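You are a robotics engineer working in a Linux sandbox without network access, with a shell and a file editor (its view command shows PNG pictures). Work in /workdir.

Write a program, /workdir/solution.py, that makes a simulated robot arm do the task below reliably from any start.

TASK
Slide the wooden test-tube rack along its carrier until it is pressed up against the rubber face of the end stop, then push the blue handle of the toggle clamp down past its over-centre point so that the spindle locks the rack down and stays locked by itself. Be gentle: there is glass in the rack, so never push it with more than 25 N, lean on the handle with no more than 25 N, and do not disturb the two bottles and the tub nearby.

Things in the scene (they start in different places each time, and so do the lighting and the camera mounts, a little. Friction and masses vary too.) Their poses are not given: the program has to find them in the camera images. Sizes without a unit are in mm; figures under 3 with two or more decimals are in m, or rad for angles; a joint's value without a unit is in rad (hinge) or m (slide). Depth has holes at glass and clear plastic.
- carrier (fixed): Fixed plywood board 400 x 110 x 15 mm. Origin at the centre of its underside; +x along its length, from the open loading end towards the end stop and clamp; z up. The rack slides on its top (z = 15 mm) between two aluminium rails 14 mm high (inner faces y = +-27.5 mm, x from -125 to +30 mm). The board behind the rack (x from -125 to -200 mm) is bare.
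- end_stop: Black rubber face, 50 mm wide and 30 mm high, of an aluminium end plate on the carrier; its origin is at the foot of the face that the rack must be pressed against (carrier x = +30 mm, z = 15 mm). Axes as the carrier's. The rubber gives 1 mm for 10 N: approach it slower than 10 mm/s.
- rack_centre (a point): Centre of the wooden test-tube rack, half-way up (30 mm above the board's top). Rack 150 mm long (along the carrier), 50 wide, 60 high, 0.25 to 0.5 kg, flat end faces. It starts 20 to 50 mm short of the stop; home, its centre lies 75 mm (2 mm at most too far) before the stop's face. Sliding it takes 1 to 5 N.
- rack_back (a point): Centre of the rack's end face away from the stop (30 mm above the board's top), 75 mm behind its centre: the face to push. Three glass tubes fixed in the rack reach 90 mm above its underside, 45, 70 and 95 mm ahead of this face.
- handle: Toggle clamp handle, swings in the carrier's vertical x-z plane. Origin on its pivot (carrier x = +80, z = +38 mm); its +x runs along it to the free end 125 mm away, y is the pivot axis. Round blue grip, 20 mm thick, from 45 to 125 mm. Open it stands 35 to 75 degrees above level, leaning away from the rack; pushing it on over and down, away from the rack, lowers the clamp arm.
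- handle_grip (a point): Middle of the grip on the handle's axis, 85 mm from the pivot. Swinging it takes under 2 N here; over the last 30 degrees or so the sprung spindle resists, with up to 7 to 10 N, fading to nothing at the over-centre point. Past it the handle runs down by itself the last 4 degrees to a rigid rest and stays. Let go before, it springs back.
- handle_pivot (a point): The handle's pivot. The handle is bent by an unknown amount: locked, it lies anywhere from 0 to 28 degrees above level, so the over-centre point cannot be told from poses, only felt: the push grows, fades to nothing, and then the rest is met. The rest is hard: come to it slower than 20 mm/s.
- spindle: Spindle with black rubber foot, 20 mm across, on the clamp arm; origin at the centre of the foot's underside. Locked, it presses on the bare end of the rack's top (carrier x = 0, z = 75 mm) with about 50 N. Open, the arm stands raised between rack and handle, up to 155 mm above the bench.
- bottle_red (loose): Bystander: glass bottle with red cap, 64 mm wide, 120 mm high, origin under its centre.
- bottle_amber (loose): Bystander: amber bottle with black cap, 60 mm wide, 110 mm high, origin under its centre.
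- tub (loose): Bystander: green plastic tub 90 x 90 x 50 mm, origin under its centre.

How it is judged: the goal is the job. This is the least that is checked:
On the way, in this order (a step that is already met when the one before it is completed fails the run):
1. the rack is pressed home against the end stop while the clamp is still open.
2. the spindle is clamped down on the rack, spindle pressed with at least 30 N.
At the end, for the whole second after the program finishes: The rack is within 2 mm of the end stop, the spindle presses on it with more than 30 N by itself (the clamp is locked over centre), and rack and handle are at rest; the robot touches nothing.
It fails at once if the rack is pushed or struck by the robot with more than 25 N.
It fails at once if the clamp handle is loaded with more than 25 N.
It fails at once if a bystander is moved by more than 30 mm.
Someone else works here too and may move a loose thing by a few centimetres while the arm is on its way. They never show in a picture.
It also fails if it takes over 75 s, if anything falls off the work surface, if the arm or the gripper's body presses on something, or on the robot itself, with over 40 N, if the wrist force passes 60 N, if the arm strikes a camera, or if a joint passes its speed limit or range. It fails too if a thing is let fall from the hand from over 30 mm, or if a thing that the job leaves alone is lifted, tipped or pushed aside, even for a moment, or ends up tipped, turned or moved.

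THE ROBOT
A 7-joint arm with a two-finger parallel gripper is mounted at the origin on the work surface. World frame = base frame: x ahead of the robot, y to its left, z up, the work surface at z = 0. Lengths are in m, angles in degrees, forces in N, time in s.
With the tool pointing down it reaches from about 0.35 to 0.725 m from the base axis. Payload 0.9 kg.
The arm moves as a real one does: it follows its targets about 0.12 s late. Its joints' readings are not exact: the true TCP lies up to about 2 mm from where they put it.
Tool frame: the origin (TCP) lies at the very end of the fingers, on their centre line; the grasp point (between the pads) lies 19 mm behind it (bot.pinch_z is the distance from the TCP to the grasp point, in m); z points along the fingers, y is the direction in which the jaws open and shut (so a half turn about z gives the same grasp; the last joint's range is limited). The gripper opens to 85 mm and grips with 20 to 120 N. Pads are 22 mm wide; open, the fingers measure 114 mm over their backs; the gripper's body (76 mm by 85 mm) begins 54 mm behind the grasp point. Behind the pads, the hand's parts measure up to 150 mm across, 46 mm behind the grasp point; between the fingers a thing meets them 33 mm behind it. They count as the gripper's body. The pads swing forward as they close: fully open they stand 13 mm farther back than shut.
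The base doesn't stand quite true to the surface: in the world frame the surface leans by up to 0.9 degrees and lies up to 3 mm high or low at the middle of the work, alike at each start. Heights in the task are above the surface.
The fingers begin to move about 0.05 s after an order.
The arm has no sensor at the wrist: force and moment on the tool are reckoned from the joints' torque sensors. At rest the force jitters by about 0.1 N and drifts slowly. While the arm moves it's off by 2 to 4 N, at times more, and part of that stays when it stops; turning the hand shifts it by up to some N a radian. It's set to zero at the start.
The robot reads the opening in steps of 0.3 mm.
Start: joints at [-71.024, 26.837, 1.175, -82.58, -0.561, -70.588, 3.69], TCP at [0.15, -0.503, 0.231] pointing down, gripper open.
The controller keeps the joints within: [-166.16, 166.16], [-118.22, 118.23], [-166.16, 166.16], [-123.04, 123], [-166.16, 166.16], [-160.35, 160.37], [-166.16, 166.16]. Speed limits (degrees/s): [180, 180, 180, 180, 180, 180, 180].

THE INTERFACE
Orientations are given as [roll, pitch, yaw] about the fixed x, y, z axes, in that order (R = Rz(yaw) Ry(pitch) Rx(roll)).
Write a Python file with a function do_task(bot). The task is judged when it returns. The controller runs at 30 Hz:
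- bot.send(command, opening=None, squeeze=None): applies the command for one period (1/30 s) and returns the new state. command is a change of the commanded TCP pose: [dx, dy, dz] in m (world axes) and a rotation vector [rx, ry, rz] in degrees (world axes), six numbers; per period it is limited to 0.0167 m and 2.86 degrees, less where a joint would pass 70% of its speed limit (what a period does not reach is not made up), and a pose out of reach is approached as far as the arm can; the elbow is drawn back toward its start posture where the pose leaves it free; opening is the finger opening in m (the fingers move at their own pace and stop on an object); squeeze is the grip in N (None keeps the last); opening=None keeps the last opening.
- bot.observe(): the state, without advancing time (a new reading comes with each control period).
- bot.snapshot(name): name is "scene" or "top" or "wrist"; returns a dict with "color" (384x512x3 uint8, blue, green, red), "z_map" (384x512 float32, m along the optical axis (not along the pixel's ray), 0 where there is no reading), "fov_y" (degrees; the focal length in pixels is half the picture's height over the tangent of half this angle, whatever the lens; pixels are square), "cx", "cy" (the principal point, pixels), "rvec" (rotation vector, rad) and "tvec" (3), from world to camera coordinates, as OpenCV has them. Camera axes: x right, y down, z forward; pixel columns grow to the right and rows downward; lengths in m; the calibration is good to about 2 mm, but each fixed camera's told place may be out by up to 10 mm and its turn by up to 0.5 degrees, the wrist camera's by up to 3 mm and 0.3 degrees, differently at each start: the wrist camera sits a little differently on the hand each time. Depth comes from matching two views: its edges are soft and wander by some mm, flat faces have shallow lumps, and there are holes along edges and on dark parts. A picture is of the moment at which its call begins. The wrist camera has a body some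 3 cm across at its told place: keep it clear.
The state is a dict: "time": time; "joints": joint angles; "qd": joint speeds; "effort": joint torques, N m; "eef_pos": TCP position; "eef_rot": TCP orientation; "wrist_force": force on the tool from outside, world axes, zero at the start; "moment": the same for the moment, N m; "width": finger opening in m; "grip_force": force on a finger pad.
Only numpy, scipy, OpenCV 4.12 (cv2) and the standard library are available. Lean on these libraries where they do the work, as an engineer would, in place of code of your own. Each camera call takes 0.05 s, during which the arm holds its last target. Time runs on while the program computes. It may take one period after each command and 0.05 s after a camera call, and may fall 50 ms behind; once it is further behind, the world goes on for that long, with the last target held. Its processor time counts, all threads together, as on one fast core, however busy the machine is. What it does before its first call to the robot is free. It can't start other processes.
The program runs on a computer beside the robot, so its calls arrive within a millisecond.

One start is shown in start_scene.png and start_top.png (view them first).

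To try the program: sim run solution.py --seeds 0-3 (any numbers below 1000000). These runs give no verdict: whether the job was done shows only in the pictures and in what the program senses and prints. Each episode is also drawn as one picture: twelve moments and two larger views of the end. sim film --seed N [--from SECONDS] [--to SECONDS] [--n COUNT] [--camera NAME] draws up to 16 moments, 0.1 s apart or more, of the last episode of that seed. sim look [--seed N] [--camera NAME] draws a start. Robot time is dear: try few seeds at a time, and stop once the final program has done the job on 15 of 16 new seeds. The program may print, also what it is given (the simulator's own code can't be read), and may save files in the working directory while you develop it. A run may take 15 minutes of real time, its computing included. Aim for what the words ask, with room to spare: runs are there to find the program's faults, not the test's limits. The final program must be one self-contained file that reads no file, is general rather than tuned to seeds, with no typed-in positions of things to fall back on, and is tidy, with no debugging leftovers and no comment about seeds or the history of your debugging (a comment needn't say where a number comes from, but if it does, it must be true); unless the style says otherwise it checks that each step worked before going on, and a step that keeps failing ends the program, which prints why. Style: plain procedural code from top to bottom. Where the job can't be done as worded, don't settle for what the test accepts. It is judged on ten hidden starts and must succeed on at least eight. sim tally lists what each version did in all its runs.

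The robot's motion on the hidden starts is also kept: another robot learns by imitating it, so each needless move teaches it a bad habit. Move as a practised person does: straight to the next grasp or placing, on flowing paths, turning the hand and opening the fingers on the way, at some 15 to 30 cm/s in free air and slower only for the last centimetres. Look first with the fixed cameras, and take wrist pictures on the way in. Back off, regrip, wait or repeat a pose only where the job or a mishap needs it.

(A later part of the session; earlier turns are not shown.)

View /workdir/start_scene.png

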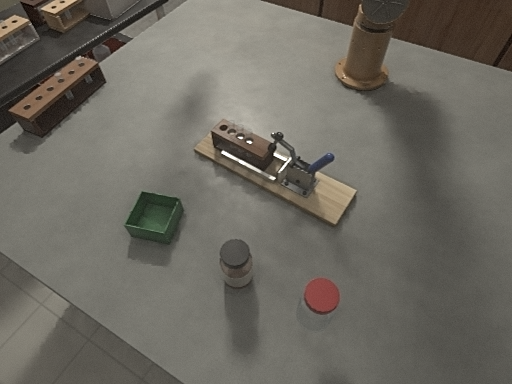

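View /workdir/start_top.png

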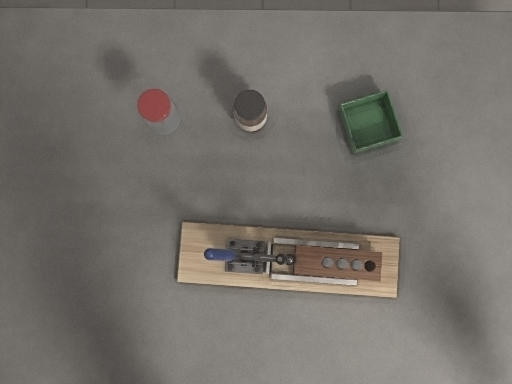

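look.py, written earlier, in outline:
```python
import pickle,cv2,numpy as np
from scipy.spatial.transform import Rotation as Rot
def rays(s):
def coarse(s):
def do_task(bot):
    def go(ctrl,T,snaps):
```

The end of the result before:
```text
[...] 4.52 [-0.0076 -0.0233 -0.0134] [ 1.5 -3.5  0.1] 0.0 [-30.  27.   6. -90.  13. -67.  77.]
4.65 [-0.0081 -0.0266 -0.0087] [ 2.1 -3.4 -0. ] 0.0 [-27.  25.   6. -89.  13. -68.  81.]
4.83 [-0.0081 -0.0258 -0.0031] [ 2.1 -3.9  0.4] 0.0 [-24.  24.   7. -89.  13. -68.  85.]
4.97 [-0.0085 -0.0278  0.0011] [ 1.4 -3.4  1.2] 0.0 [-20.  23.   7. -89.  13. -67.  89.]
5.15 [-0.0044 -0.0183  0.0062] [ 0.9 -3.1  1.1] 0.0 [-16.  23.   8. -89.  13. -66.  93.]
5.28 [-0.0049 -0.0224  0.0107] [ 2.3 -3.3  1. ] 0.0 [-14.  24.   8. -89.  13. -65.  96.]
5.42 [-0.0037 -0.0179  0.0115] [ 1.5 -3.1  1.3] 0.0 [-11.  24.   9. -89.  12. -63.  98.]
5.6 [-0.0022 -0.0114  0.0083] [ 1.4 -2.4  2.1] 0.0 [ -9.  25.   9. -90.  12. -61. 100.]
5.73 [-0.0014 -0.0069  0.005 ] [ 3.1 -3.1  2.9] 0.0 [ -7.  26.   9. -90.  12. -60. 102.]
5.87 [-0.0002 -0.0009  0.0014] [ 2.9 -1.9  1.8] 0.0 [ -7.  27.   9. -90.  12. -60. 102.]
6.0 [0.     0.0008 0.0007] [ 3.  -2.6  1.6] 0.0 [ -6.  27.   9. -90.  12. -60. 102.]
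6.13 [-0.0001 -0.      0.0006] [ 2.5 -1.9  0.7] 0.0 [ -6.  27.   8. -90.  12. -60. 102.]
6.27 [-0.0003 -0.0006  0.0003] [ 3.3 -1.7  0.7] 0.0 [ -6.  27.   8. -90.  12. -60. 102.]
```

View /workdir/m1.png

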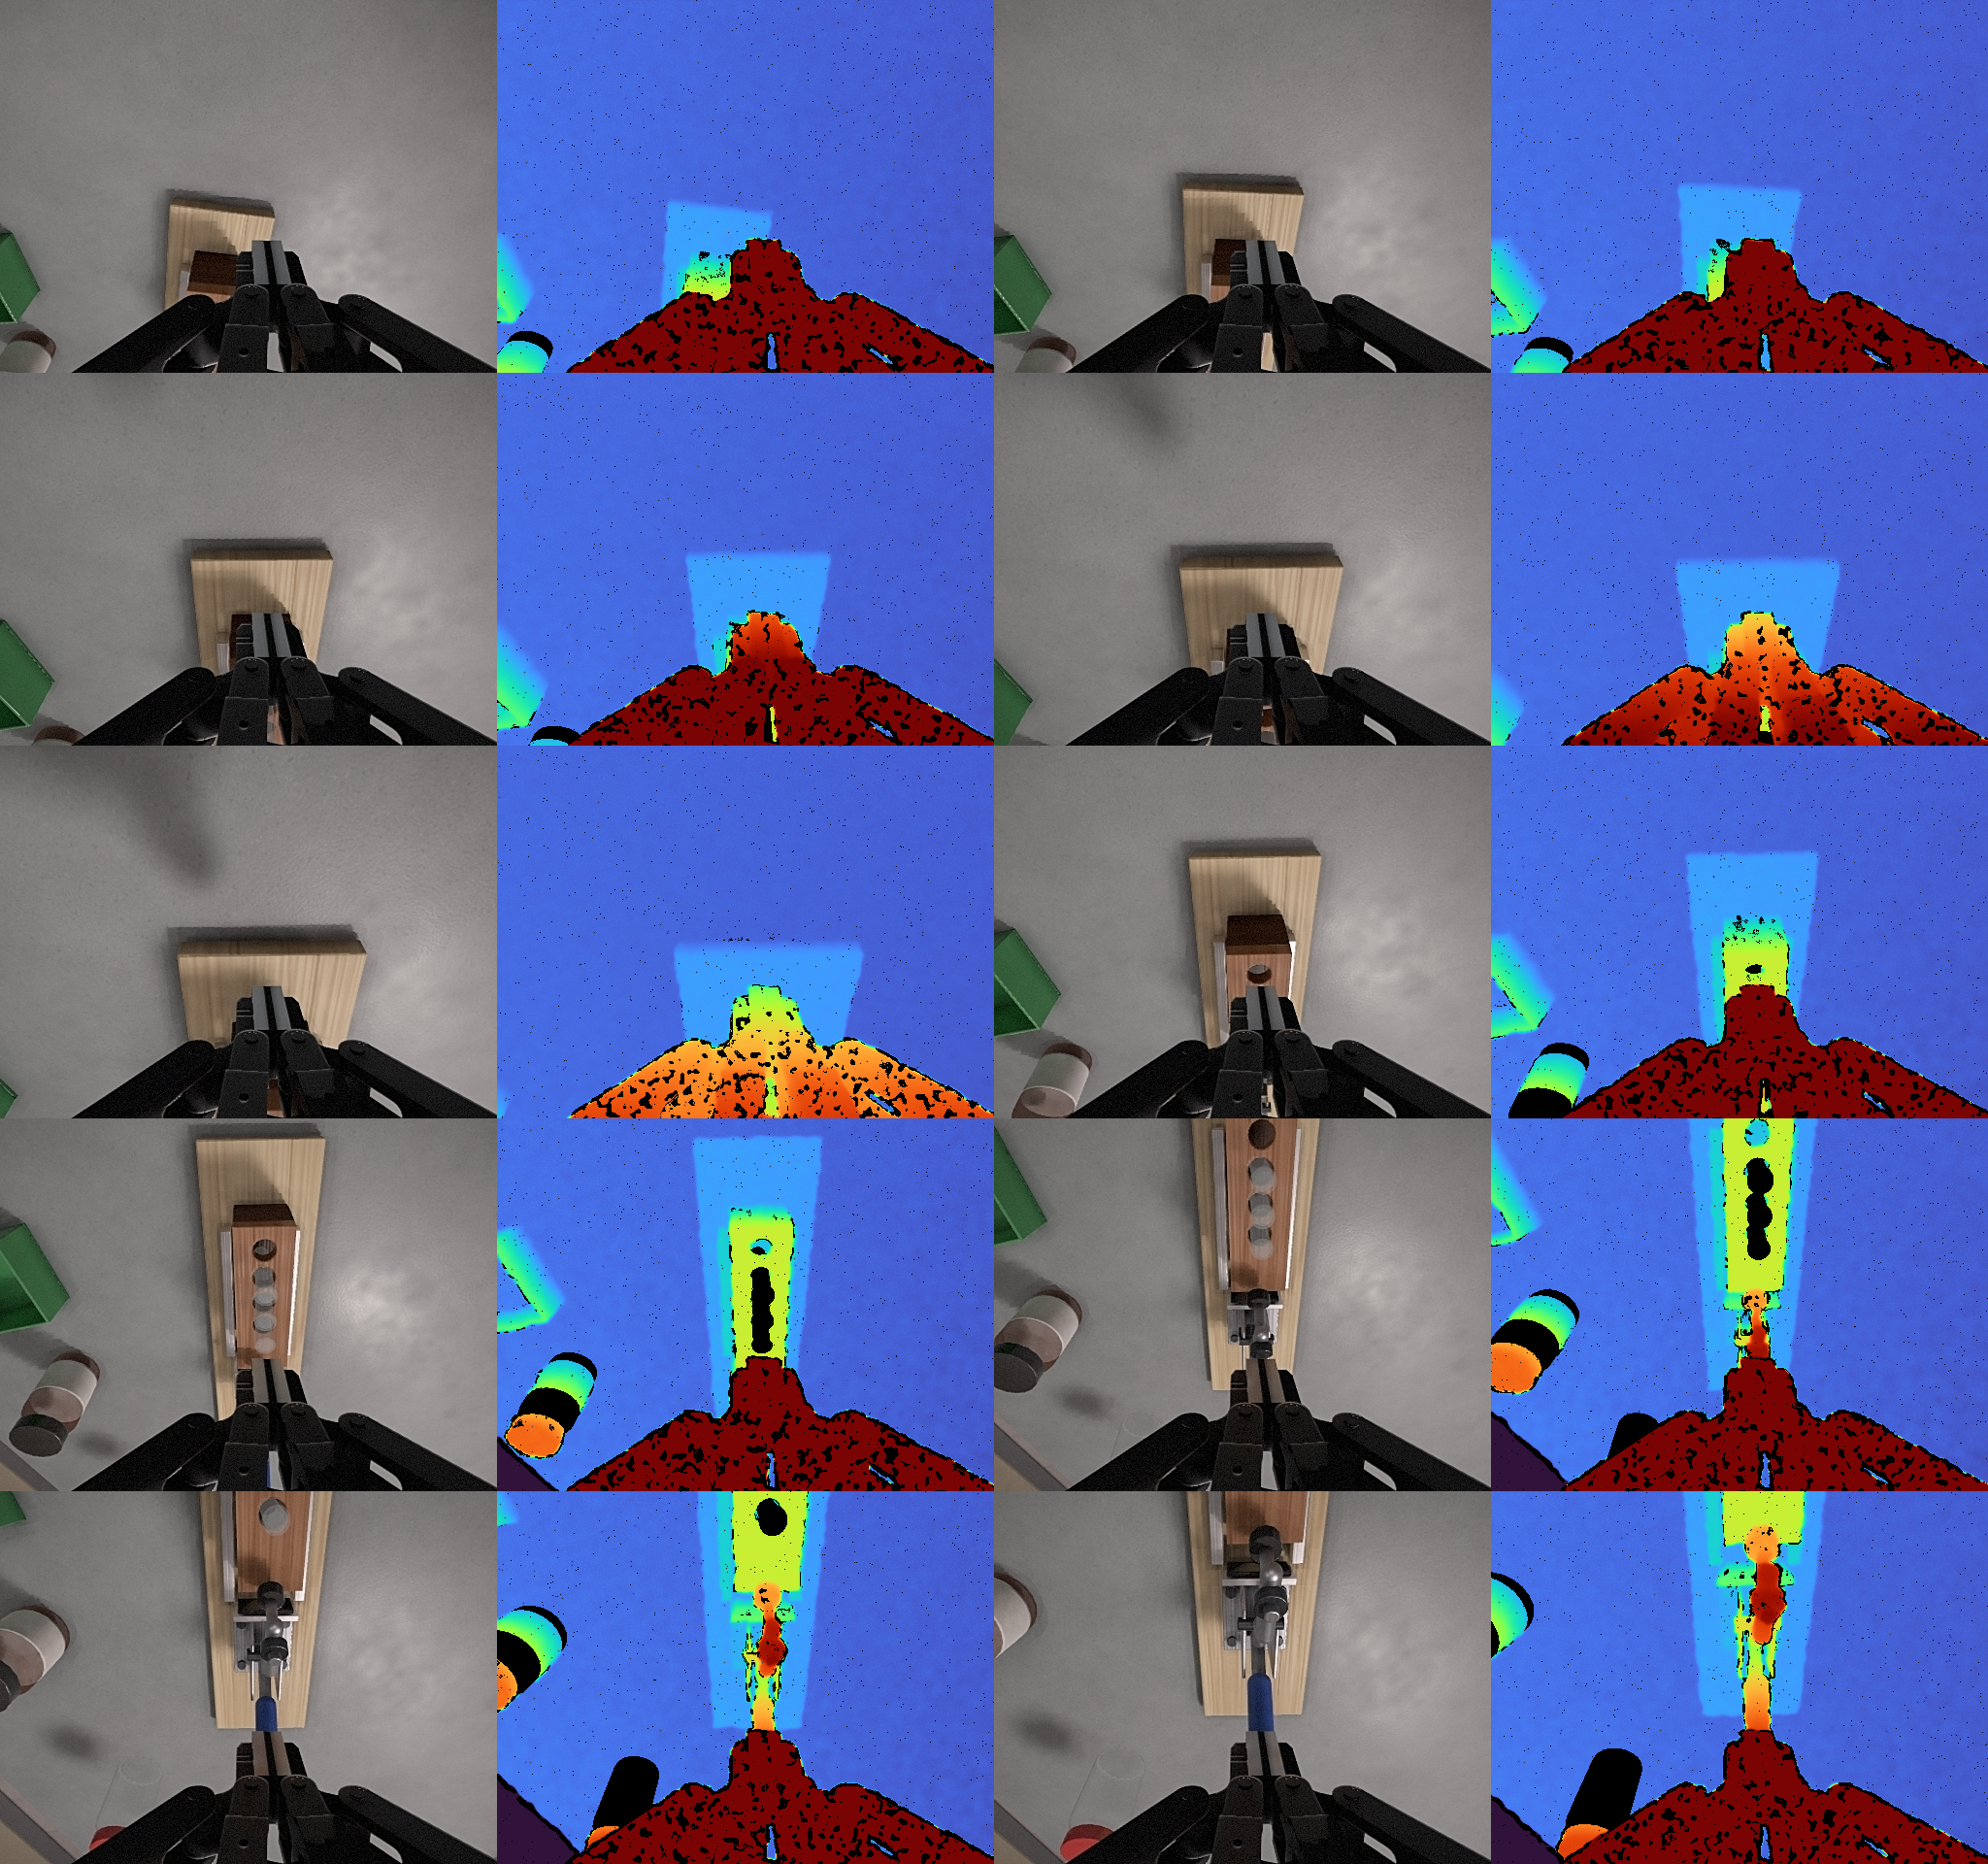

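```bash
cd /workdir; cat > c.py <<'E'
import pickle,glob,cv2,numpy as np
from look import rays,coarse
np.set_printoptions(precision=4,suppress=True,linewidth=200)
def draw(P,C):
    im=np.full((440,1000,3),255,'u1')
    for x in range(-200,250,50):cv2.line(im,(int((x+230)*2.2),0),(int((x+230)*2.2),440),(200,200,200));cv2.putText(im,str(x),(int((x+230)*2.2),12),0,.4,(0,0,0))
    for z in range(0,200,50):cv2.line(im,(0,int(420-z*2.2)),(1000,int(420-z*2.2)),(200,200,200))
    for p,c in zip(P*1000,C):cv2.circle(im,(int((p[0]+230)*2.2),int(420-p[2]*2.2)),1,c.tolist(),-1)
    return im
out=[]
for fn in sorted(glob.glob('d/l*.pk')):
    c,u,top,D,L=pickle.load(open(fn,'rb'));B=np.c_[u,np.cross([0,0,1],u),[0,0,1]];A=[];C=[]
    for s,st in D:
        o,d=rays(s);P=(o+d*s['z_map'][...,None]-c)@B
        m=(s['z_map']>.1)&(abs(P[...,2])<.01)&(abs(P[...,1])>.07);print(np.linalg.lstsq(np.c_[P[m][:,:2],np.ones(m.sum())],P[m][:,2],rcond=None)[0],o[2])
        m=(s['z_map']>0)&(abs(P[...,1])<.012);m[245:]=0
        if st['time']>4.5:A.append(P[m]);C.append(s['color'][m])
    out.append(draw(np.vstack(A),np.vstack(C)))
for fn in sorted(glob.glob('d/g*.pk')):
    D=pickle.load(open(fn,'rb'));c,u=coarse(D['top']);B=np.c_[u,np.cross([0,0,1],u),[0,0,1]]
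    s=D['scene'];o,d=rays(s);o=(o-c)@B;d=d@B
    X,Z=np.meshgrid(np.arange(1000)/2200-.23,(420-np.arange(440))/2200);W=np.dstack([X,0*X,Z])@B.T+c
    Q=W@cv2.Rodrigues(s['rvec'])[0].T+s['tvec'];f=192/np.tan(np.radians(s['fov_y'])/2)
    im=cv2.remap(s['color'],(Q[...,0]/Q[...,2]*f+s['cx']).astype('f4'),(Q[...,1]/Q[...,2]*f+s['cy']).astype('f4'),cv2.INTER_CUBIC)
    out.append(np.minimum(cv2.convertScaleAbs(im,alpha=1.5),draw(np.zeros((0,3)),[])))
cv2.imwrite('m.png',np.vstack([np.hstack(out[k:k+2]) for k in range(0,8,2)]))
E
python3 c.py
```

View /workdir/m.png

```text
[ 0.0004 -0.0086 -0.0023] 0.30233603968731537
[ 0.0001 -0.0091 -0.0023] 0.26483141934603976
[ 0.0003 -0.0091 -0.0021] 0.22850509772530517
[-0.0001 -0.0089 -0.0021] 0.1965349893265331
[-0.0003 -0.0087 -0.0021] 0.16731014912912515
[-0.0001 -0.0096 -0.0025] 0.2779671794755799
[-0.0011 -0.0097 -0.0029] 0.3269540968735256
[-0.0011 -0.0094 -0.0032] 0.3400044079465958
[-0.0003 -0.0088 -0.0034] 0.3259398479466942
[-0.0001 -0.0087 -0.0035] 0.3068668740694868
[ 0.0039 -0.0119  0.0014] 0.30382488061558116
[ 0.0032 -0.0122  0.0009] 0.26797559933319814
[ 0.0028 -0.0123  0.0005] 0.228583249978617
[ 0.0025 -0.0122  0.0003] 0.196777390917629
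[ 0.0023 -0.012   0.0001] 0.16709366091805117
[ 0.003  -0.0124  0.0007] 0.27762478272953106
[ 0.003  -0.0125  0.0009] 0.32568419828026407
[ 0.0031 -0.0122  0.0008] 0.34034381833344907
[ 0.0029 -0.0119  0.0005] 0.3299246613605828
[ 0.0029 -0.012   0.0003] 0.3072107999171247
0.515764594078064 0.037079885601997375 0.40246301889419556 0.11410294473171234 [0.1368 0.9906 0.    ]
0.48918503522872925 0.06724727153778076 0.11520218104124069 0.4029979407787323 [-0.2607  0.9654  0.    ]
0.48756498098373413 -0.022604405879974365 0.4058939814567566 0.11465767025947571 [0.2443 0.9697 0.    ]
0.5194679498672485 0.0034094899892807007 0.4002040922641754 0.115544892847538 [0.2577 0.9662 0.    ]
0.46642759442329407 -0.03919146955013275 0.1144772619009018 0.40397849678993225 [-0.0527  0.9986  0.    ]
0.511539101600647 -0.026321977376937866 0.40421366691589355 0.11575429141521454 [0.2918 0.9565 0.    ]
```

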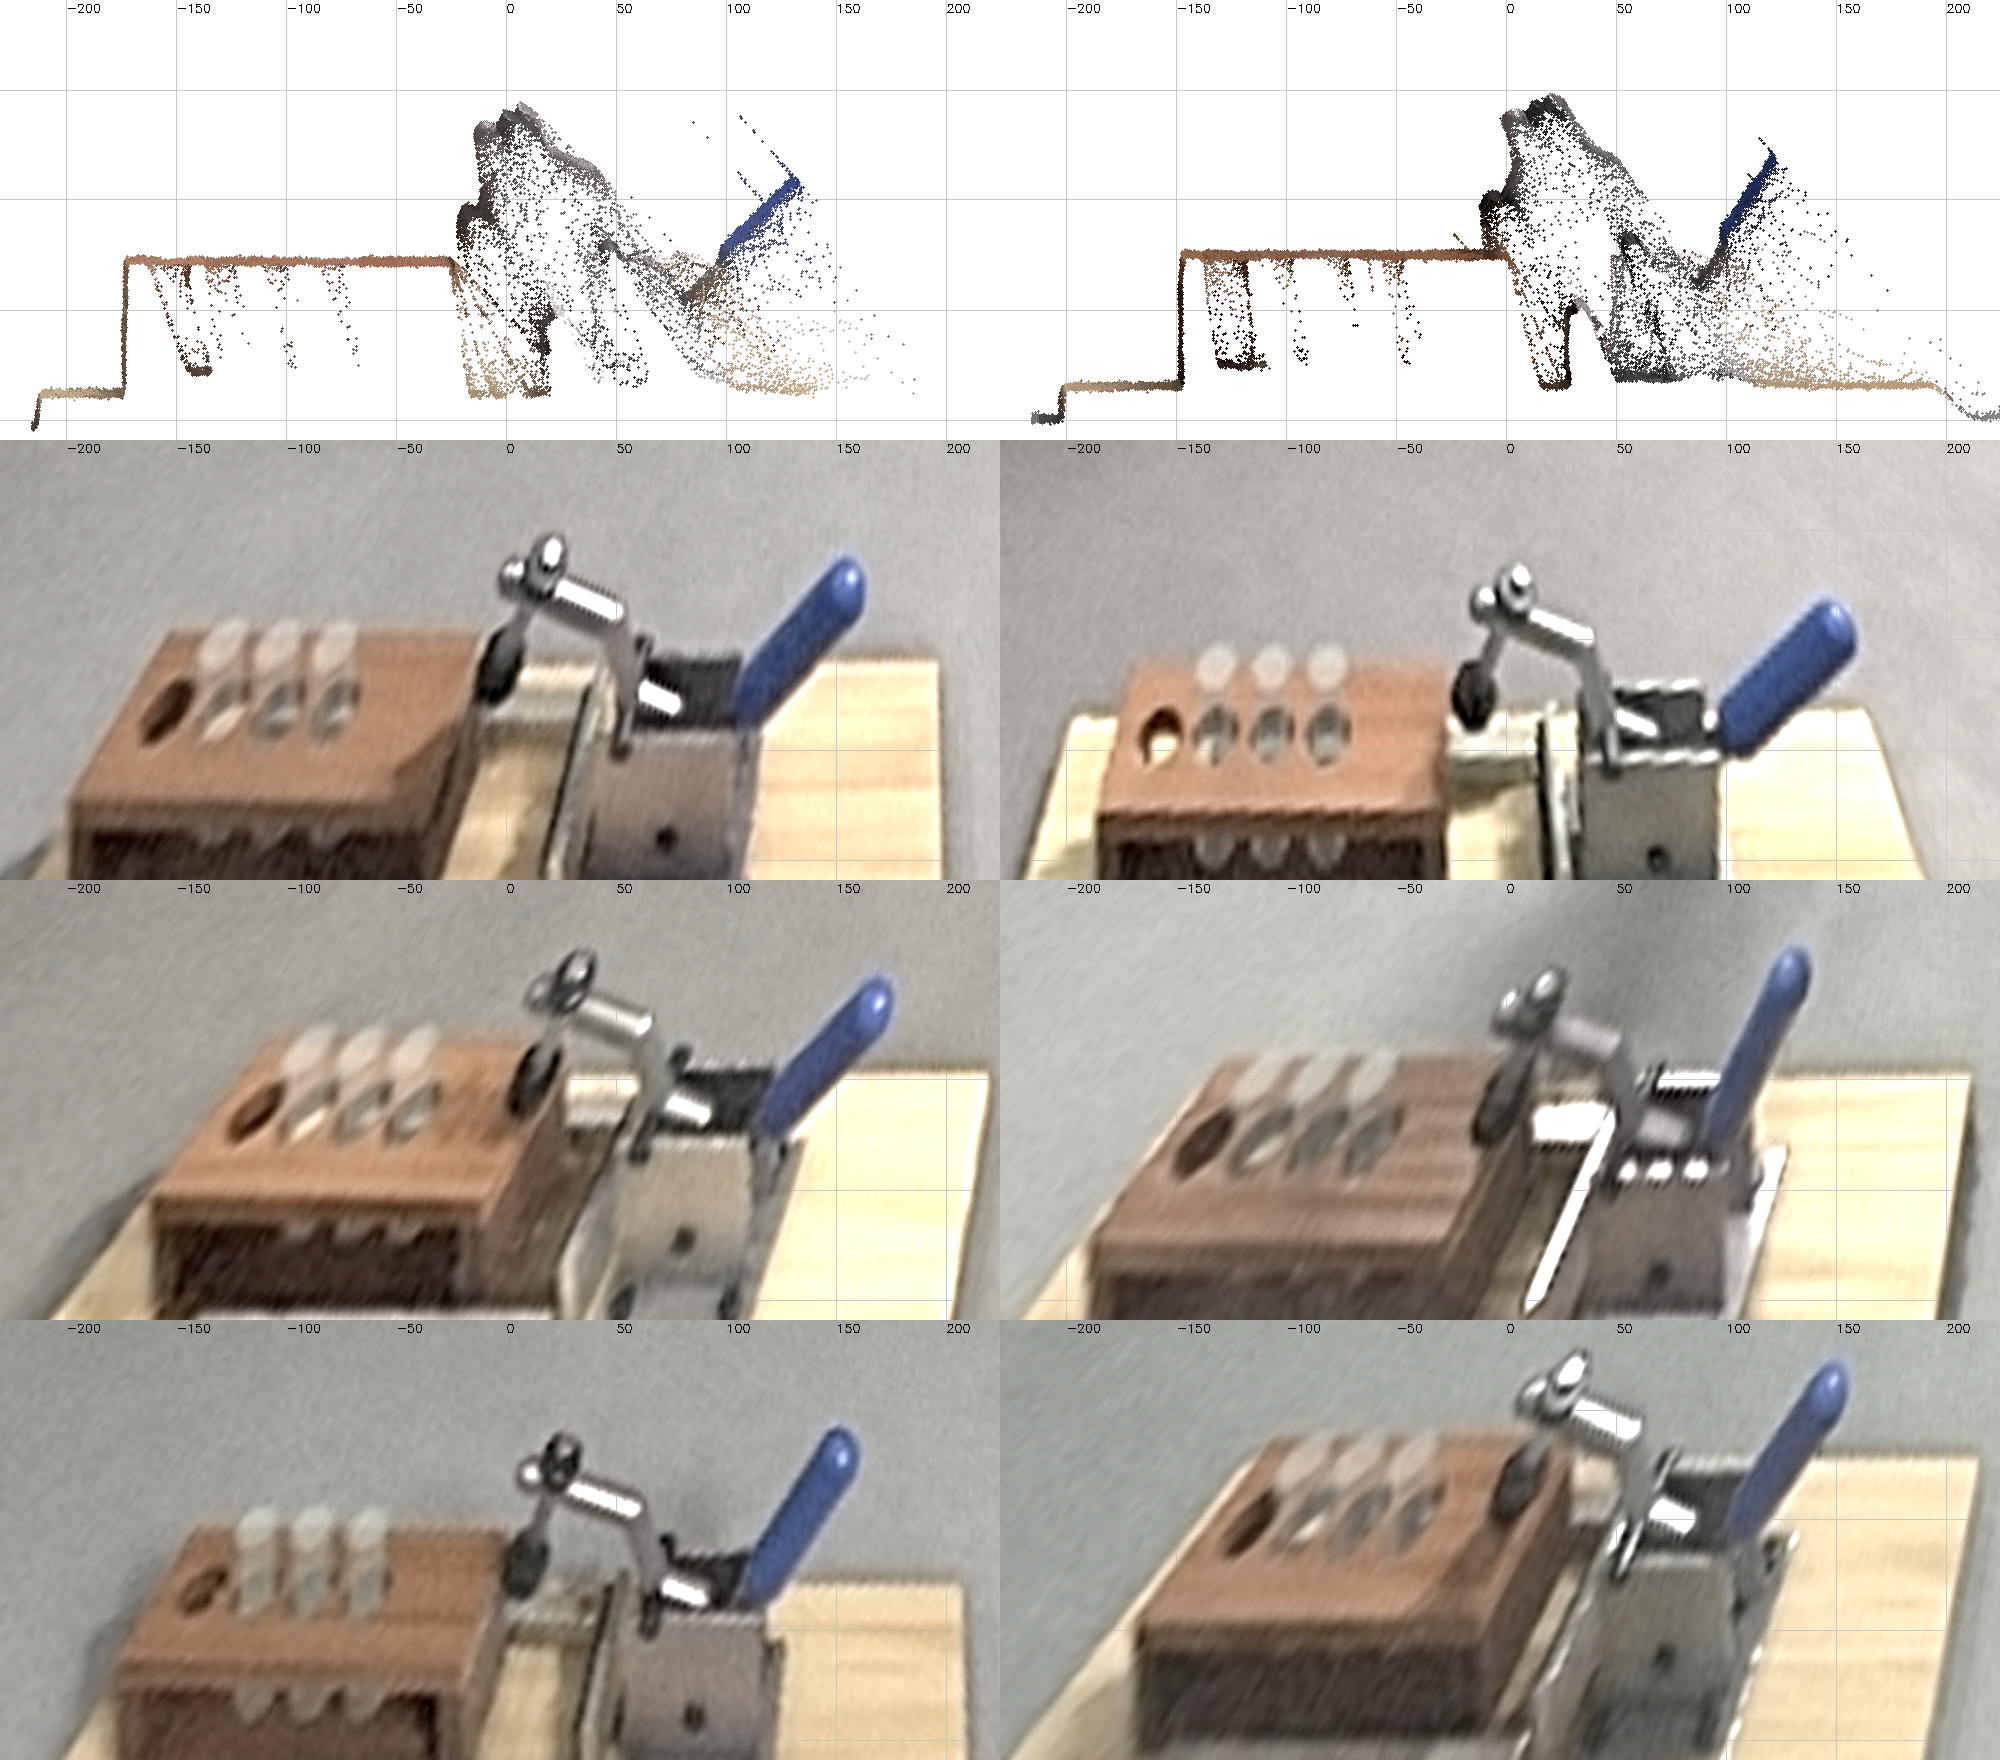

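```bash
cd /workdir; cat > solution.py <<'E'
"""Slide the test-tube rack against its end stop and lock it with the toggle clamp.

Both pushes are made with the tips of the shut fingers, at one orientation of
the hand. The fixed cameras give the rough route, wrist pictures taken on the
way correct it, and the end stop and the handle's rest are found by touch.

Lengths are in m, forces in N. A "carrier" is a pair (origin, axes) that places
the carrier's frame in the world.
"""
import cv2
import numpy as np
from scipy.interpolate import BSpline
from scipy.spatial.transform import Rotation

# The fixture, in the carrier's frame.
BOARD_LENGTH, BOARD_WIDTH, BOARD_TOP = 0.400, 0.110, 0.015
RACK_BACK_HOME = -0.120
RACK_BACK_FARTHEST = -0.170
PIVOT_X, PIVOT_Z = 0.080, 0.038
GRIP_RADIUS = 0.010
HIGHEST_REST = np.radians(28)

# The hand leans back, so that the front edge of the fingertips touches first.
LEAN = np.radians(15)
TIP_EDGE = 0.011 * np.array([np.cos(LEAN), 0, np.sin(LEAN)])
PUSH_HEIGHT = 0.040     # of the fingertips' edge on the rack
LEVER = 0.103           # from the pivot to the fingertips' edge on the grip
STANDOFF = 0.012        # gap at which a push begins

PERIOD = 1 / 30
TRAVEL_SPEED, ACCELERATION = 0.28, 0.55
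SLIDE_SPEED, SWING_SPEED, PRESS_SPEED, CREEP_SPEED = 0.025, 0.045, 0.016, 0.006
BUMP_FORCE = 15.0       # ends a move through free air
PUSH_LIMIT = 17.0       # ends any push


class StepFailed(Exception):
    """A step did not work; the message says why."""


# ---------------------------------------------------------------- seeing

def to_world(carrier, point):
    origin, axes = carrier
    return origin + np.asarray(point) @ axes.T


def to_carrier(carrier, point):
    origin, axes = carrier
    return (point - origin) @ axes


def shifted(carrier, offset):
    return to_world(carrier, offset), carrier[1]


def pixel_rays(picture, mask):
    """The camera's place, and the masked pixels' rays scaled to unit depth."""
    rows, columns = np.nonzero(mask)
    focal = mask.shape[0] / 2 / np.tan(np.radians(picture["fov_y"]) / 2)
    turn = cv2.Rodrigues(np.asarray(picture["rvec"], float))[0]
    rays = np.column_stack([(columns - picture["cx"]) / focal,
                            (rows - picture["cy"]) / focal, np.ones(len(rows))])
    return -turn.T @ picture["tvec"], rays @ turn


def points_by_depth(picture, mask):
    mask = mask & (picture["z_map"] > 0)
    eye, rays = pixel_rays(picture, mask)
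    return eye + rays * picture["z_map"][mask][:, None]


def points_on_plane(picture, mask, point, normal):
    eye, rays = pixel_rays(picture, mask)
    return eye + rays * ((point - eye) @ normal / (rays @ normal))[:, None]


def warmth(picture):
    """Red less blue as a share of brightness: 0 on the bench, + on wood, - on the grip."""
    color = cv2.blur(picture["color"].astype(np.float32), (3, 3)) + 4
    bench = np.median(color[::8, ::8].reshape(-1, 3), axis=0)
    blue, green, red = (channel / level for channel, level in zip(cv2.split(color), bench))
    return (red - blue) / (blue + green + red)


def largest_patch(mask, what):
    count, labels, stats, _ = cv2.connectedComponentsWithStats(mask.astype(np.uint8))
    areas = stats[1:, cv2.CC_STAT_AREA]
    if count < 2 or areas.max() < 40:
        raise StepFailed(f"cannot see the {what}")
    return labels == 1 + areas.argmax()


def find_carrier(top):
    """Rough pose of the carrier, from the board's outline and the end the grip is on."""
    tint = warmth(top)
    wood = cv2.morphologyEx((tint > 0.05).astype(np.uint8), cv2.MORPH_CLOSE, np.ones((5, 5)))
    up = np.array([0.0, 0.0, 1.0])
    board = points_on_plane(top, largest_patch(wood, "board"), BOARD_TOP * up, up)
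    centre, sides, angle = cv2.minAreaRect(board[:, :2].astype(np.float32))
    if not np.allclose(sorted(sides), [BOARD_WIDTH, BOARD_LENGTH], atol=0.025):
        raise StepFailed("the wooden outline in the top picture is not the carrier's size")
    angle = np.radians(angle + (90 if sides[0] < sides[1] else 0))
    origin, along = np.array([*centre, 0]), np.array([np.cos(angle), np.sin(angle), 0])
    grip = points_by_depth(top, largest_patch(tint < -0.12, "handle"))
    along *= np.sign(np.median((grip - origin) @ along))
    return origin, np.column_stack([along, np.cross(up, along), up])


def find_handle_angle(scene, carrier):
    """Rough angle of the handle: the grip's direction in the plane that it swings in."""
    origin, axes = carrier
    blue = warmth(scene) < -0.12
    x, _, z = to_carrier(carrier, points_on_plane(scene, blue, origin, axes[:, 1])).T
    blue[blue] = np.hypot(x - PIVOT_X, z - PIVOT_Z) < 0.17
    grip = points_on_plane(scene, largest_patch(blue, "handle"), origin, axes[:, 1])
    side_view = to_carrier(carrier, grip)[:, ::2].astype(np.float32)
    run, rise = cv2.fitLine(side_view, cv2.DIST_L2, 0, 0.01, 0.01).ravel()[:2]
    return float(np.arctan2(abs(rise), abs(run)))


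def measure_rack(wrist, carrier):
    """The carrier corrected from the bench and the board's near end, and the rack's back x."""
    tint = warmth(wrist)
    sparse = np.zeros(tint.shape, bool)
    sparse[::6, ::6] = True
    bench = to_carrier(carrier, points_by_depth(wrist, sparse & (abs(tint) < 0.03)))
    bench = bench[abs(bench[:, 2]) < 0.02]
    design = np.column_stack([bench[:, :2], np.ones(len(bench))])
    level = np.ones(len(bench), bool)
    for tolerance in (0.006, 0.003, 0.002):
        plane = np.linalg.lstsq(design[level], bench[level, 2], rcond=None)[0]
        level = abs(design @ plane - bench[:, 2]) < tolerance
    tilt = Rotation.from_rotvec([plane[1], -plane[0], 0]).as_matrix()
    carrier = to_world(carrier, [0, 0, plane[2]]), carrier[1] @ tilt

    wood = points_by_depth(wrist, largest_patch(tint > 0.05, "board"))
    x, y, z = to_carrier(carrier, wood).T
    end = (z < BOARD_TOP + 0.004) & (x < -0.165)
    if end.sum() < 300:
        raise StepFailed("cannot see the board's loading end")
    right, left = np.percentile(y[end], [1, 99])
    if abs(left - right - BOARD_WIDTH) > 0.012:
        raise StepFailed("the board's loading end is partly hidden")
    carrier = shifted(carrier, [np.percentile(x[end], 2) + BOARD_LENGTH / 2, (left + right) / 2, 0])

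    x, y, z = to_carrier(carrier, wood).T
    rack = (abs(y) < 0.018) & (z > 0.035) & (z < 0.080)
    if rack.sum() < 100:
        raise StepFailed("cannot see the rack")
    return carrier, np.percentile(x[rack], 5)


def measure_handle(wrist, carrier):
    """The carrier centred sideways on the grip, and the handle's angle."""
    blue = cv2.erode((warmth(wrist) < -0.12).astype(np.uint8), np.ones((3, 3))) > 0
    grip = to_carrier(carrier, points_by_depth(wrist, blue)) - [PIVOT_X, 0, PIVOT_Z]
    reach = np.hypot(grip[:, 0], grip[:, 2])
    on_grip = (abs(grip[:, 1]) < 0.03) & (reach > 0.045) & (reach < 0.13)
    if on_grip.sum() < 40:
        raise StepFailed("cannot see the handle from the wrist")
    (x, y, z), reach = grip[on_grip].T, reach[on_grip]
    middle = np.median(y)
    ridge = abs(y - middle) < 0.004
    angle = np.median((np.arctan2(z, x) - np.arcsin(GRIP_RADIUS / reach))[ridge])
    return shifted(carrier, [0, middle, 0]), angle


# ---------------------------------------------------------------- moving

def command(bot, arm, position, rotation=None, opening=None):
    """Move the commanded pose, kept in arm, for one period and return the new state."""
    rotation = arm["rotation"] if rotation is None else rotation
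    turn = (rotation * arm["rotation"].inv()).as_rotvec(degrees=True)
    state = bot.send(np.r_[position - arm["position"], turn], opening=opening)
    arm.update(position=position, rotation=rotation)
    arm["forces"].append(np.array(state["wrist_force"]))
    return state


def force(arm, periods=3):
    return np.mean(arm["forces"][-periods:], axis=0)


def ease(count):
    share = np.arange(1, count + 1) / count
    return share * share * (3 - 2 * share)


def plan_path(corners, end_speed):
    """One position per period along a smooth curve that rounds the given corners."""
    knots = np.r_[0, 0, 0, np.linspace(0, 1, len(corners) - 2), 1, 1, 1]
    curve = BSpline(knots, np.array(corners), 3)(np.linspace(0, 1, 400))
    steps = np.linalg.norm(np.diff(curve, axis=0), axis=1)
    done = np.cumsum(steps) - steps / 2
    speed = np.minimum.reduce([np.sqrt(2 * ACCELERATION * done),
                               np.sqrt(end_speed ** 2 + ACCELERATION * (steps.sum() - done)),
                               np.full(len(steps), TRAVEL_SPEED)])
    times = np.r_[0, np.cumsum(steps / speed)]
    ticks = np.linspace(0, times[-1], int(np.ceil(times[-1] / PERIOD)) + 1)[1:]
    return np.column_stack([np.interp(ticks, times, axis) for axis in curve.T])


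def split_path(path, distance):
    """The path's parts before and after it first comes within a distance of its end."""
    index = np.argmax(np.linalg.norm(path - path[-1], axis=1) < distance)
    return path[:index], path[index:]


def redirect(path, goal):
    return path + ease(len(path))[:, None] * (goal - path[-1])


def travel(bot, arm, path, rotation=None, opening=None):
    """Follow a path through free air, turning the hand on the way."""
    start = arm["rotation"]
    turn = np.zeros(3) if rotation is None else (rotation * start.inv()).as_rotvec()
    for position, share in zip(path, ease(len(path))):
        command(bot, arm, position, Rotation.from_rotvec(share * turn) * start, opening)
        if np.linalg.norm(force(arm) - arm["unloaded"]) > BUMP_FORCE:
            raise StepFailed("the hand met something on its way")


def hand_rotation(carrier):
    """Fingers down and a little forward, the wrist camera trailing."""
    return Rotation.from_matrix(carrier[1]) * Rotation.from_rotvec([0, np.pi - LEAN, 0])


def rack_touch(carrier, x):
    """TCP position with the fingertips' edge on a rack face at x."""
    return to_world(carrier, np.array([x, 0, PUSH_HEIGHT]) - TIP_EDGE)


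def handle_touch(carrier, angle):
    """TCP position with the fingertips' edge on the grip of a handle at this angle."""
    cos, sin = np.cos(angle), np.sin(angle)
    edge = np.array([PIVOT_X + LEVER * cos - GRIP_RADIUS * sin, 0,
                     PIVOT_Z + LEVER * sin + GRIP_RADIUS * cos])
    return to_world(carrier, edge - TIP_EDGE)


def handle_push_direction(carrier, angle):
    return carrier[1] @ [np.sin(angle), 0, -np.cos(angle)]


# ---------------------------------------------------------------- the steps

def reach_rack(bot, arm, carrier):
    """Bring the fingertips behind the rack. They shut once the wrist camera has looked."""
    goal = rack_touch(carrier, RACK_BACK_FARTHEST - STANDOFF)
    along, _, up = carrier[1].T
    path = plan_path([arm["position"], goal - 0.07 * along + 0.19 * up,
                      goal - 0.03 * along + 0.08 * up, goal - 0.012 * along + 0.005 * up, goal],
                     SLIDE_SPEED)
    far, near = split_path(path, 0.11)
    travel(bot, arm, far, hand_rotation(carrier))
    carrier, back = measure_rack(bot.snapshot("wrist"), carrier)
    travel(bot, arm, redirect(near, rack_touch(carrier, back - STANDOFF)), opening=0.0)
    return carrier, back


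def push_rack_home(bot, arm, carrier, back):
    """Slide the rack until the push rises well above its sliding friction."""
    along = carrier[1][:, 0]
    x, speed = back - STANDOFF, SLIDE_SPEED
    pushes = []
    while x < RACK_BACK_HOME + 0.012:
        if x > RACK_BACK_HOME - 0.007:
            speed = max(CREEP_SPEED, 0.75 * speed)
        x += speed * PERIOD
        command(bot, arm, rack_touch(carrier, x))
        pushes.append(-force(arm) @ along)
        if len(pushes) < 12:
            continue
        if pushes[-1] - np.median(pushes[6:12]) > PUSH_LIMIT or pushes[-1] - np.median(pushes[-45:]) > 7:
            break
    else:
        raise StepFailed("the rack never met the end stop")
    if x < RACK_BACK_HOME - 0.006:
        raise StepFailed(f"the rack stuck {1000 * (RACK_BACK_HOME - x):.0f} mm short of the end stop")
    for _ in range(6):
        command(bot, arm, arm["position"])


def reach_handle(bot, arm, carrier, angle):
    """Rise over the tubes and the clamp arm and come down behind the grip."""
    entry = angle + STANDOFF / LEVER
    goal = handle_touch(carrier, entry)
    along, _, up = carrier[1].T
    here = arm["position"]
    path = plan_path([here, here - 0.014 * along + 0.003 * up, here - 0.018 * along + 0.08 * up,
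                      to_world(carrier, [-0.07, 0, 0.185]), to_world(carrier, [0.04, 0, 0.205]),
                      goal - 0.012 * handle_push_direction(carrier, entry) + 0.012 * up, goal],
                     SWING_SPEED)
    far, near = split_path(path, 0.055)
    travel(bot, arm, far)
    carrier, angle = measure_handle(bot.snapshot("wrist"), carrier)
    travel(bot, arm, redirect(near, handle_touch(carrier, angle + STANDOFF / LEVER)))
    return carrier, angle


def press_handle(bot, arm, carrier, angle):
    """Swing the handle down while the push grows and fades, until its rest is met."""
    angle += STANDOFF / LEVER
    speed, forces = SWING_SPEED, []
    peak, trough = 0.0, None
    while angle > np.radians(-8):
        if trough is not None:
            speed = max(CREEP_SPEED, 0.9 * speed)
        elif angle < HIGHEST_REST + np.radians(10):
            speed = max(PRESS_SPEED, 0.85 * speed)
        angle -= speed * PERIOD / LEVER
        command(bot, arm, handle_touch(carrier, angle))
        forces.append(force(arm))
        if len(forces) < 8:
            continue
        push = (np.median(forces[3:8], axis=0) - forces[-1]) @ handle_push_direction(carrier, angle)
        peak = max(peak, push)
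        if trough is not None:
            trough = min(trough, push)
        elif peak > 4 and push < peak - 3:
            trough = push
        if push > PUSH_LIMIT or (trough is not None and push > trough + 4):
            return angle
    raise StepFailed("the handle never met its rest")


def lift_off(bot, arm, carrier):
    along, _, up = carrier[1].T
    here = arm["position"]
    travel(bot, arm, plan_path([here + share * (0.07 * up - 0.01 * along)
                                for share in np.linspace(0, 1, 4)], 0.0))


def do_task(bot):
    state = bot.observe()
    arm = {"position": np.array(state["eef_pos"]),
           "rotation": Rotation.from_euler("xyz", state["eef_rot"], degrees=True),
           "forces": [], "unloaded": np.array(state["wrist_force"])}
    try:
        carrier = find_carrier(bot.snapshot("top"))
        angle = find_handle_angle(bot.snapshot("scene"), carrier)
        carrier, back = reach_rack(bot, arm, carrier)
        push_rack_home(bot, arm, carrier, back)
        carrier, angle = reach_handle(bot, arm, carrier, angle)
        pressed = press_handle(bot, arm, carrier, angle)
        lift_off(bot, arm, carrier)
        _, angle = measure_handle(bot.snapshot("wrist"), carrier)
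        print(np.degrees([pressed, angle]))
    except StepFailed as failure:
        print(f"Stopped: {failure}.")
E
cat > wrap.txt <<'E'

# ---- development logging
import pickle,time,functools
_LOG={'steps':[],'pics':[],'calls':[]};_ph=['']
def _wrap(n):
    f=globals()[n]
    def g(*a,**k):
        if n in _PH:_ph[0]=n
        t=time.process_time();r=f(*a,**k);_LOG['calls'].append((n,r,time.process_time()-t));return r
    globals()[n]=g
_PH=['reach_rack','push_rack_home','reach_handle','press_handle','lift_off']
for _n in _PH+['find_carrier','find_handle_angle','measure_rack','measure_handle']:_wrap(_n)
_cmd=command
def command(bot,arm,p,*a,**k):
    s=_cmd(bot,arm,p,*a,**k);_LOG['steps'].append((_ph[0],p,s));return s
_do=do_task
class _B:
    def __init__(s,b):s.b=b
    def __getattr__(s,n):return getattr(s.b,n)
    def snapshot(s,n):
        p=s.b.snapshot(n);_LOG['pics'].append((n,p));return p
def do_task(bot):
    try:
        _do(_B(bot))
        for i in range(20):bot.send(np.zeros(6))
        _LOG['end']={n:bot.snapshot(n) for n in('wrist','scene','top')}
    finally:
        n='d/r%d.pk'%int(abs(_LOG['pics'][0][1]['tvec'][0])*1e6);print(n)
        pickle.dump(_LOG,open(n,'wb'))
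E
cat > t.py <<'E'
import pickle,glob,time
from solution import *
for fn in sorted(glob.glob('d/g*.pk')):
    D=pickle.load(open(fn,'rb'));t=time.time();c=find_carrier(D['top']);print(c[0],np.degrees(find_handle_angle(D['scene'],c)),time.time()-t,warmth(D['top']).min())
for fn in sorted(glob.glob('d/l*.pk')):
    c,u,top,D,L=pickle.load(open(fn,'rb'));c=find_carrier(top)
    for i in (0,1,2,5,6):
        try:t=time.time();c2,b=measure_rack(D[i][0],c);print(i,c2[0],b,time.time()-t)
        except StepFailed as e:print(e)
    for i in (8,9):
        c3,a=measure_handle(D[i][0],c2);print(c3[0]-c2[0],np.degrees(a))
print(hand_rotation(c).as_euler('xyz',degrees=True),hand_rotation(c).as_matrix())
E
python3 t.py
```

```text
[0.51616037 0.03694925 0.        ] 48.54264278980628 0.022176027297973633 -0.25900158
[0.48931143 0.06707633 0.        ] 44.51504074569525 0.014015913009643555 -0.26602128
[ 0.48721072 -0.02285881  0.        ] 46.75296930272285 0.013208150863647461 -0.23844728
[0.51953983 0.00360642 0.        ] 57.45885710970555 0.0169827938079834 -0.23471402
[ 0.46585351 -0.03922753  0.        ] 57.91603582180035 0.013356208801269531 -0.21744885
[ 0.5110026  -0.02645683  0.        ] 63.986762597621045 0.01745152473449707 -0.23750815
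0 [ 0.49903429  0.05715936 -0.00254714] -0.16071769597823235 0.009003162384033203
1 [ 0.49855365  0.05653431 -0.00257482] -0.16061843114820018 0.008487224578857422
2 [ 0.49870104  0.05655725 -0.00243675] -0.16738045525109563 0.00872492790222168
5 [ 0.49870397  0.0566222  -0.0026467 ] -0.16056507831294323 0.009146690368652344
6 [ 0.49895887  0.05624717 -0.00301519] -0.16004337240053867 0.009533166885375977
[-1.77094880e-03 -4.78950772e-04 -1.62255763e-05] 43.144500269955884
[-1.89481581e-03 -5.12450442e-04 -1.73604559e-05] 43.324613625704046
0 [ 0.50638331 -0.02826662  0.00118803] -0.14682555558810204 0.008176803588867188
1 [ 0.50615401 -0.02816343  0.00071422] -0.1637850513319606 0.008264303207397461
cannot see the rack
5 [ 0.50652332 -0.02774483  0.00062754] -0.1459310761476367 0.009022712707519531
6 [ 0.50682618 -0.02715297  0.00073824] -0.14561322543397803 0.009422779083251953
[-2.67600586e-03  8.27980423e-04 -3.42440466e-05] 54.923989015819686
[-2.53346658e-03  7.83877480e-04 -3.24200140e-05] 54.9409565545766
[ 180.           15.         -107.19151306] [[-0.28549536 -0.95532215  0.07649825]
 [-0.92277034  0.29556655  0.24725557]
 [-0.25881905  0.         -0.96592583]]
```

```bash
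cd /workdir; python3 - <<'E'
s=open('solution.py').read()
a=s.index('def find_handle_angle');b=s.index('def measure_rack')
s=s[:a]+'''def find_handle_angle(top, carrier):
    """Rough angle of the handle: the one that puts the grip's middle on the blue patch."""
    eye, rays = pixel_rays(top, largest_patch(warmth(top) < -0.12, "handle"))
    angles = np.radians(np.arange(25, 86))
    middles = np.column_stack([PIVOT_X + GRIP_MIDDLE * np.cos(angles), 0 * angles,
                               PIVOT_Z + GRIP_MIDDLE * np.sin(angles)])
    misses = np.cross(to_world(carrier, middles) - eye, rays.mean(axis=0)) @ carrier[1][:, 1]
    return angles[np.argmin(abs(misses))]


'''+s[b:]
s=s.replace('''        carrier = find_carrier(bot.snapshot("top"))
        angle = find_handle_angle(bot.snapshot("scene"), carrier)''','''        top = bot.snapshot("top")
        carrier = find_carrier(top)
        angle = find_handle_angle(top, carrier)''').replace("GRIP_RADIUS = 0.010","GRIP_MIDDLE, GRIP_RADIUS = 0.085, 0.010").replace("The fixed cameras give","The top camera gives")
open('solution.py','w').write(s)
E
sed -i "s/find_handle_angle(D\['scene'\]/find_handle_angle(D['top']/" t.py; python3 t.py | head -6
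cat > p.py <<'E'
import pickle,sys,numpy as np,cv2
from solution import *
np.set_printoptions(precision=4,suppress=True,linewidth=200)
rows=[]
for fn in sys.argv[1:]:
    G=pickle.load(open(fn,'rb'));C={}
    for n,r,t in G['calls']:C.setdefault(n,[]).append(r)
    car=C['measure_handle'][0][0] if 'measure_handle' in C else C['measure_rack'][0][0]
    print(fn,'ang',np.degrees(C['find_handle_angle']+[r[1] for r in C.get('measure_handle',[])]).round(1),'back',round(C['measure_rack'][0][1]*1e3,1),'dy',(to_carrier(car,C['measure_rack'][0][0][0])[1]*1e3).round(1),'T',{p:round(s['time'],1) for p,_,s in G['steps']})
    ims=[]
    for ph in('push_rack_home','press_handle'):
        im=np.full((384,500,3),255,'u1')
        S=[(p,s) for n,p,s in G['steps'] if n==ph]
        for f in range(-5,25,5):cv2.line(im,(0,300-f*12),(500,300-f*12),(200,200,200))
        if S:
            i0=[i for i,x in enumerate(G['steps']) if x[0]==ph][-1];S+=[(p,s) for n,p,s in G['steps'][i0+1:i0+15]]
            Q=np.array([to_carrier(car,p)+TIP_EDGE for p,s in S]);A=np.array([to_carrier(car,s['eef_pos'])+TIP_EDGE for p,s in S]);F=np.array([s['wrist_force'] for p,s in S])@car[1];F-=np.median(F[2:8],0)
            if ph[1]=='u':d=np.array([[1,0,0]]*len(S));X=Q[:,0]*1e3
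            else:
                th=np.arctan2(Q[:,2]-PIVOT_Z,Q[:,0]-PIVOT_X)-np.arctan(GRIP_RADIUS/LEVER);d=np.c_[np.sin(th),0*th,-np.cos(th)];X=np.degrees(th)
            t=np.linspace(0,499,len(S))
            for y,c in((-(F*d).sum(1),(0,0,255)),(F[:,1],(0,160,0)),(((Q-A)*d).sum(1)*1e3,(255,0,0)),((F*np.cross(d,[0,1,0])).sum(1),(0,180,220))):cv2.polylines(im,[np.c_[t,300-y*12].astype('i4')],False,c)
            for i in range(0,len(S),15):cv2.putText(im,'%.0f'%X[i],(int(t[i]),375),0,.33,(0,0,0))
            cv2.putText(im,'%s end %.1f'%(fn,X[-15]),(5,15),0,.5,(0,0,0))
        ims.append(im)
    W=[p['color'] for n,p in G['pics'] if n=='wrist']+[np.zeros((384,512,3),'u1')]*3
    rows.append(np.hstack(ims+[w[:,128:384] for w in W[:3]]+[G['end']['scene']['color'][:,150:450]]))
cv2.imwrite('m.png',np.vstack(rows))
E
cat solution.py wrap.txt > dev.py; sim run dev.py --seeds 0-1 --film | tee o.txt; python3 p.py $(grep -o 'd/r.*pk' o.txt)
```

View /workdir/m.png

```text
[0.51616037 0.03694925 0.        ] 48.00000000000001 0.019853830337524414 -0.25900158
[0.48931143 0.06707633 0.        ] 43.0 0.015176773071289062 -0.26602128
[ 0.48721072 -0.02285881  0.        ] 44.0 0.009424448013305664 -0.23844728
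[0.51953983 0.00360642 0.        ] 66.0 0.013332843780517578 -0.23471402
[ 0.46585351 -0.03922753  0.        ] 56.0 0.009180784225463867 -0.21744885
[ 0.5110026  -0.02645683  0.        ] 54.0 0.012114763259887695 -0.23750815
seed 0: ran (16.92 s)
  peaks (forces smoothed over 0.04 s; joint_speed as a share of its limit): {'wrist_N': 11.78, 'joint_speed': 0.27}
  printed:
    [6.85058927 8.04194313]
    d/r7637.pk
seed 1: ran (17.52 s)
  peaks (forces smoothed over 0.04 s; joint_speed as a share of its limit): {'wrist_N': 10.9, 'joint_speed': 0.16}
  printed:
    [2.19354202 0.95164999]
    d/r17977.pk
seed 0 drawn, picture: /workdir/pics/film_10_0.png
seed 1 drawn, picture: /workdir/pics/film_10_1.png
2 run
d/r7637.pk ang [54.  53.8  8. ] back -145.4 dy -2.8 T {'reach_rack': 2.6, 'push_rack_home': 5.6, 'reach_handle': 7.6, 'press_handle': 13.9, 'lift_off': 14.8}
d/r17977.pk ang [43.  43.3  1. ] back -160.3 dy -2.0 T {'reach_rack': 3.1, 'push_rack_home': 6.9, 'reach_handle': 8.9, 'press_handle': 14.5, 'lift_off': 15.3}
```

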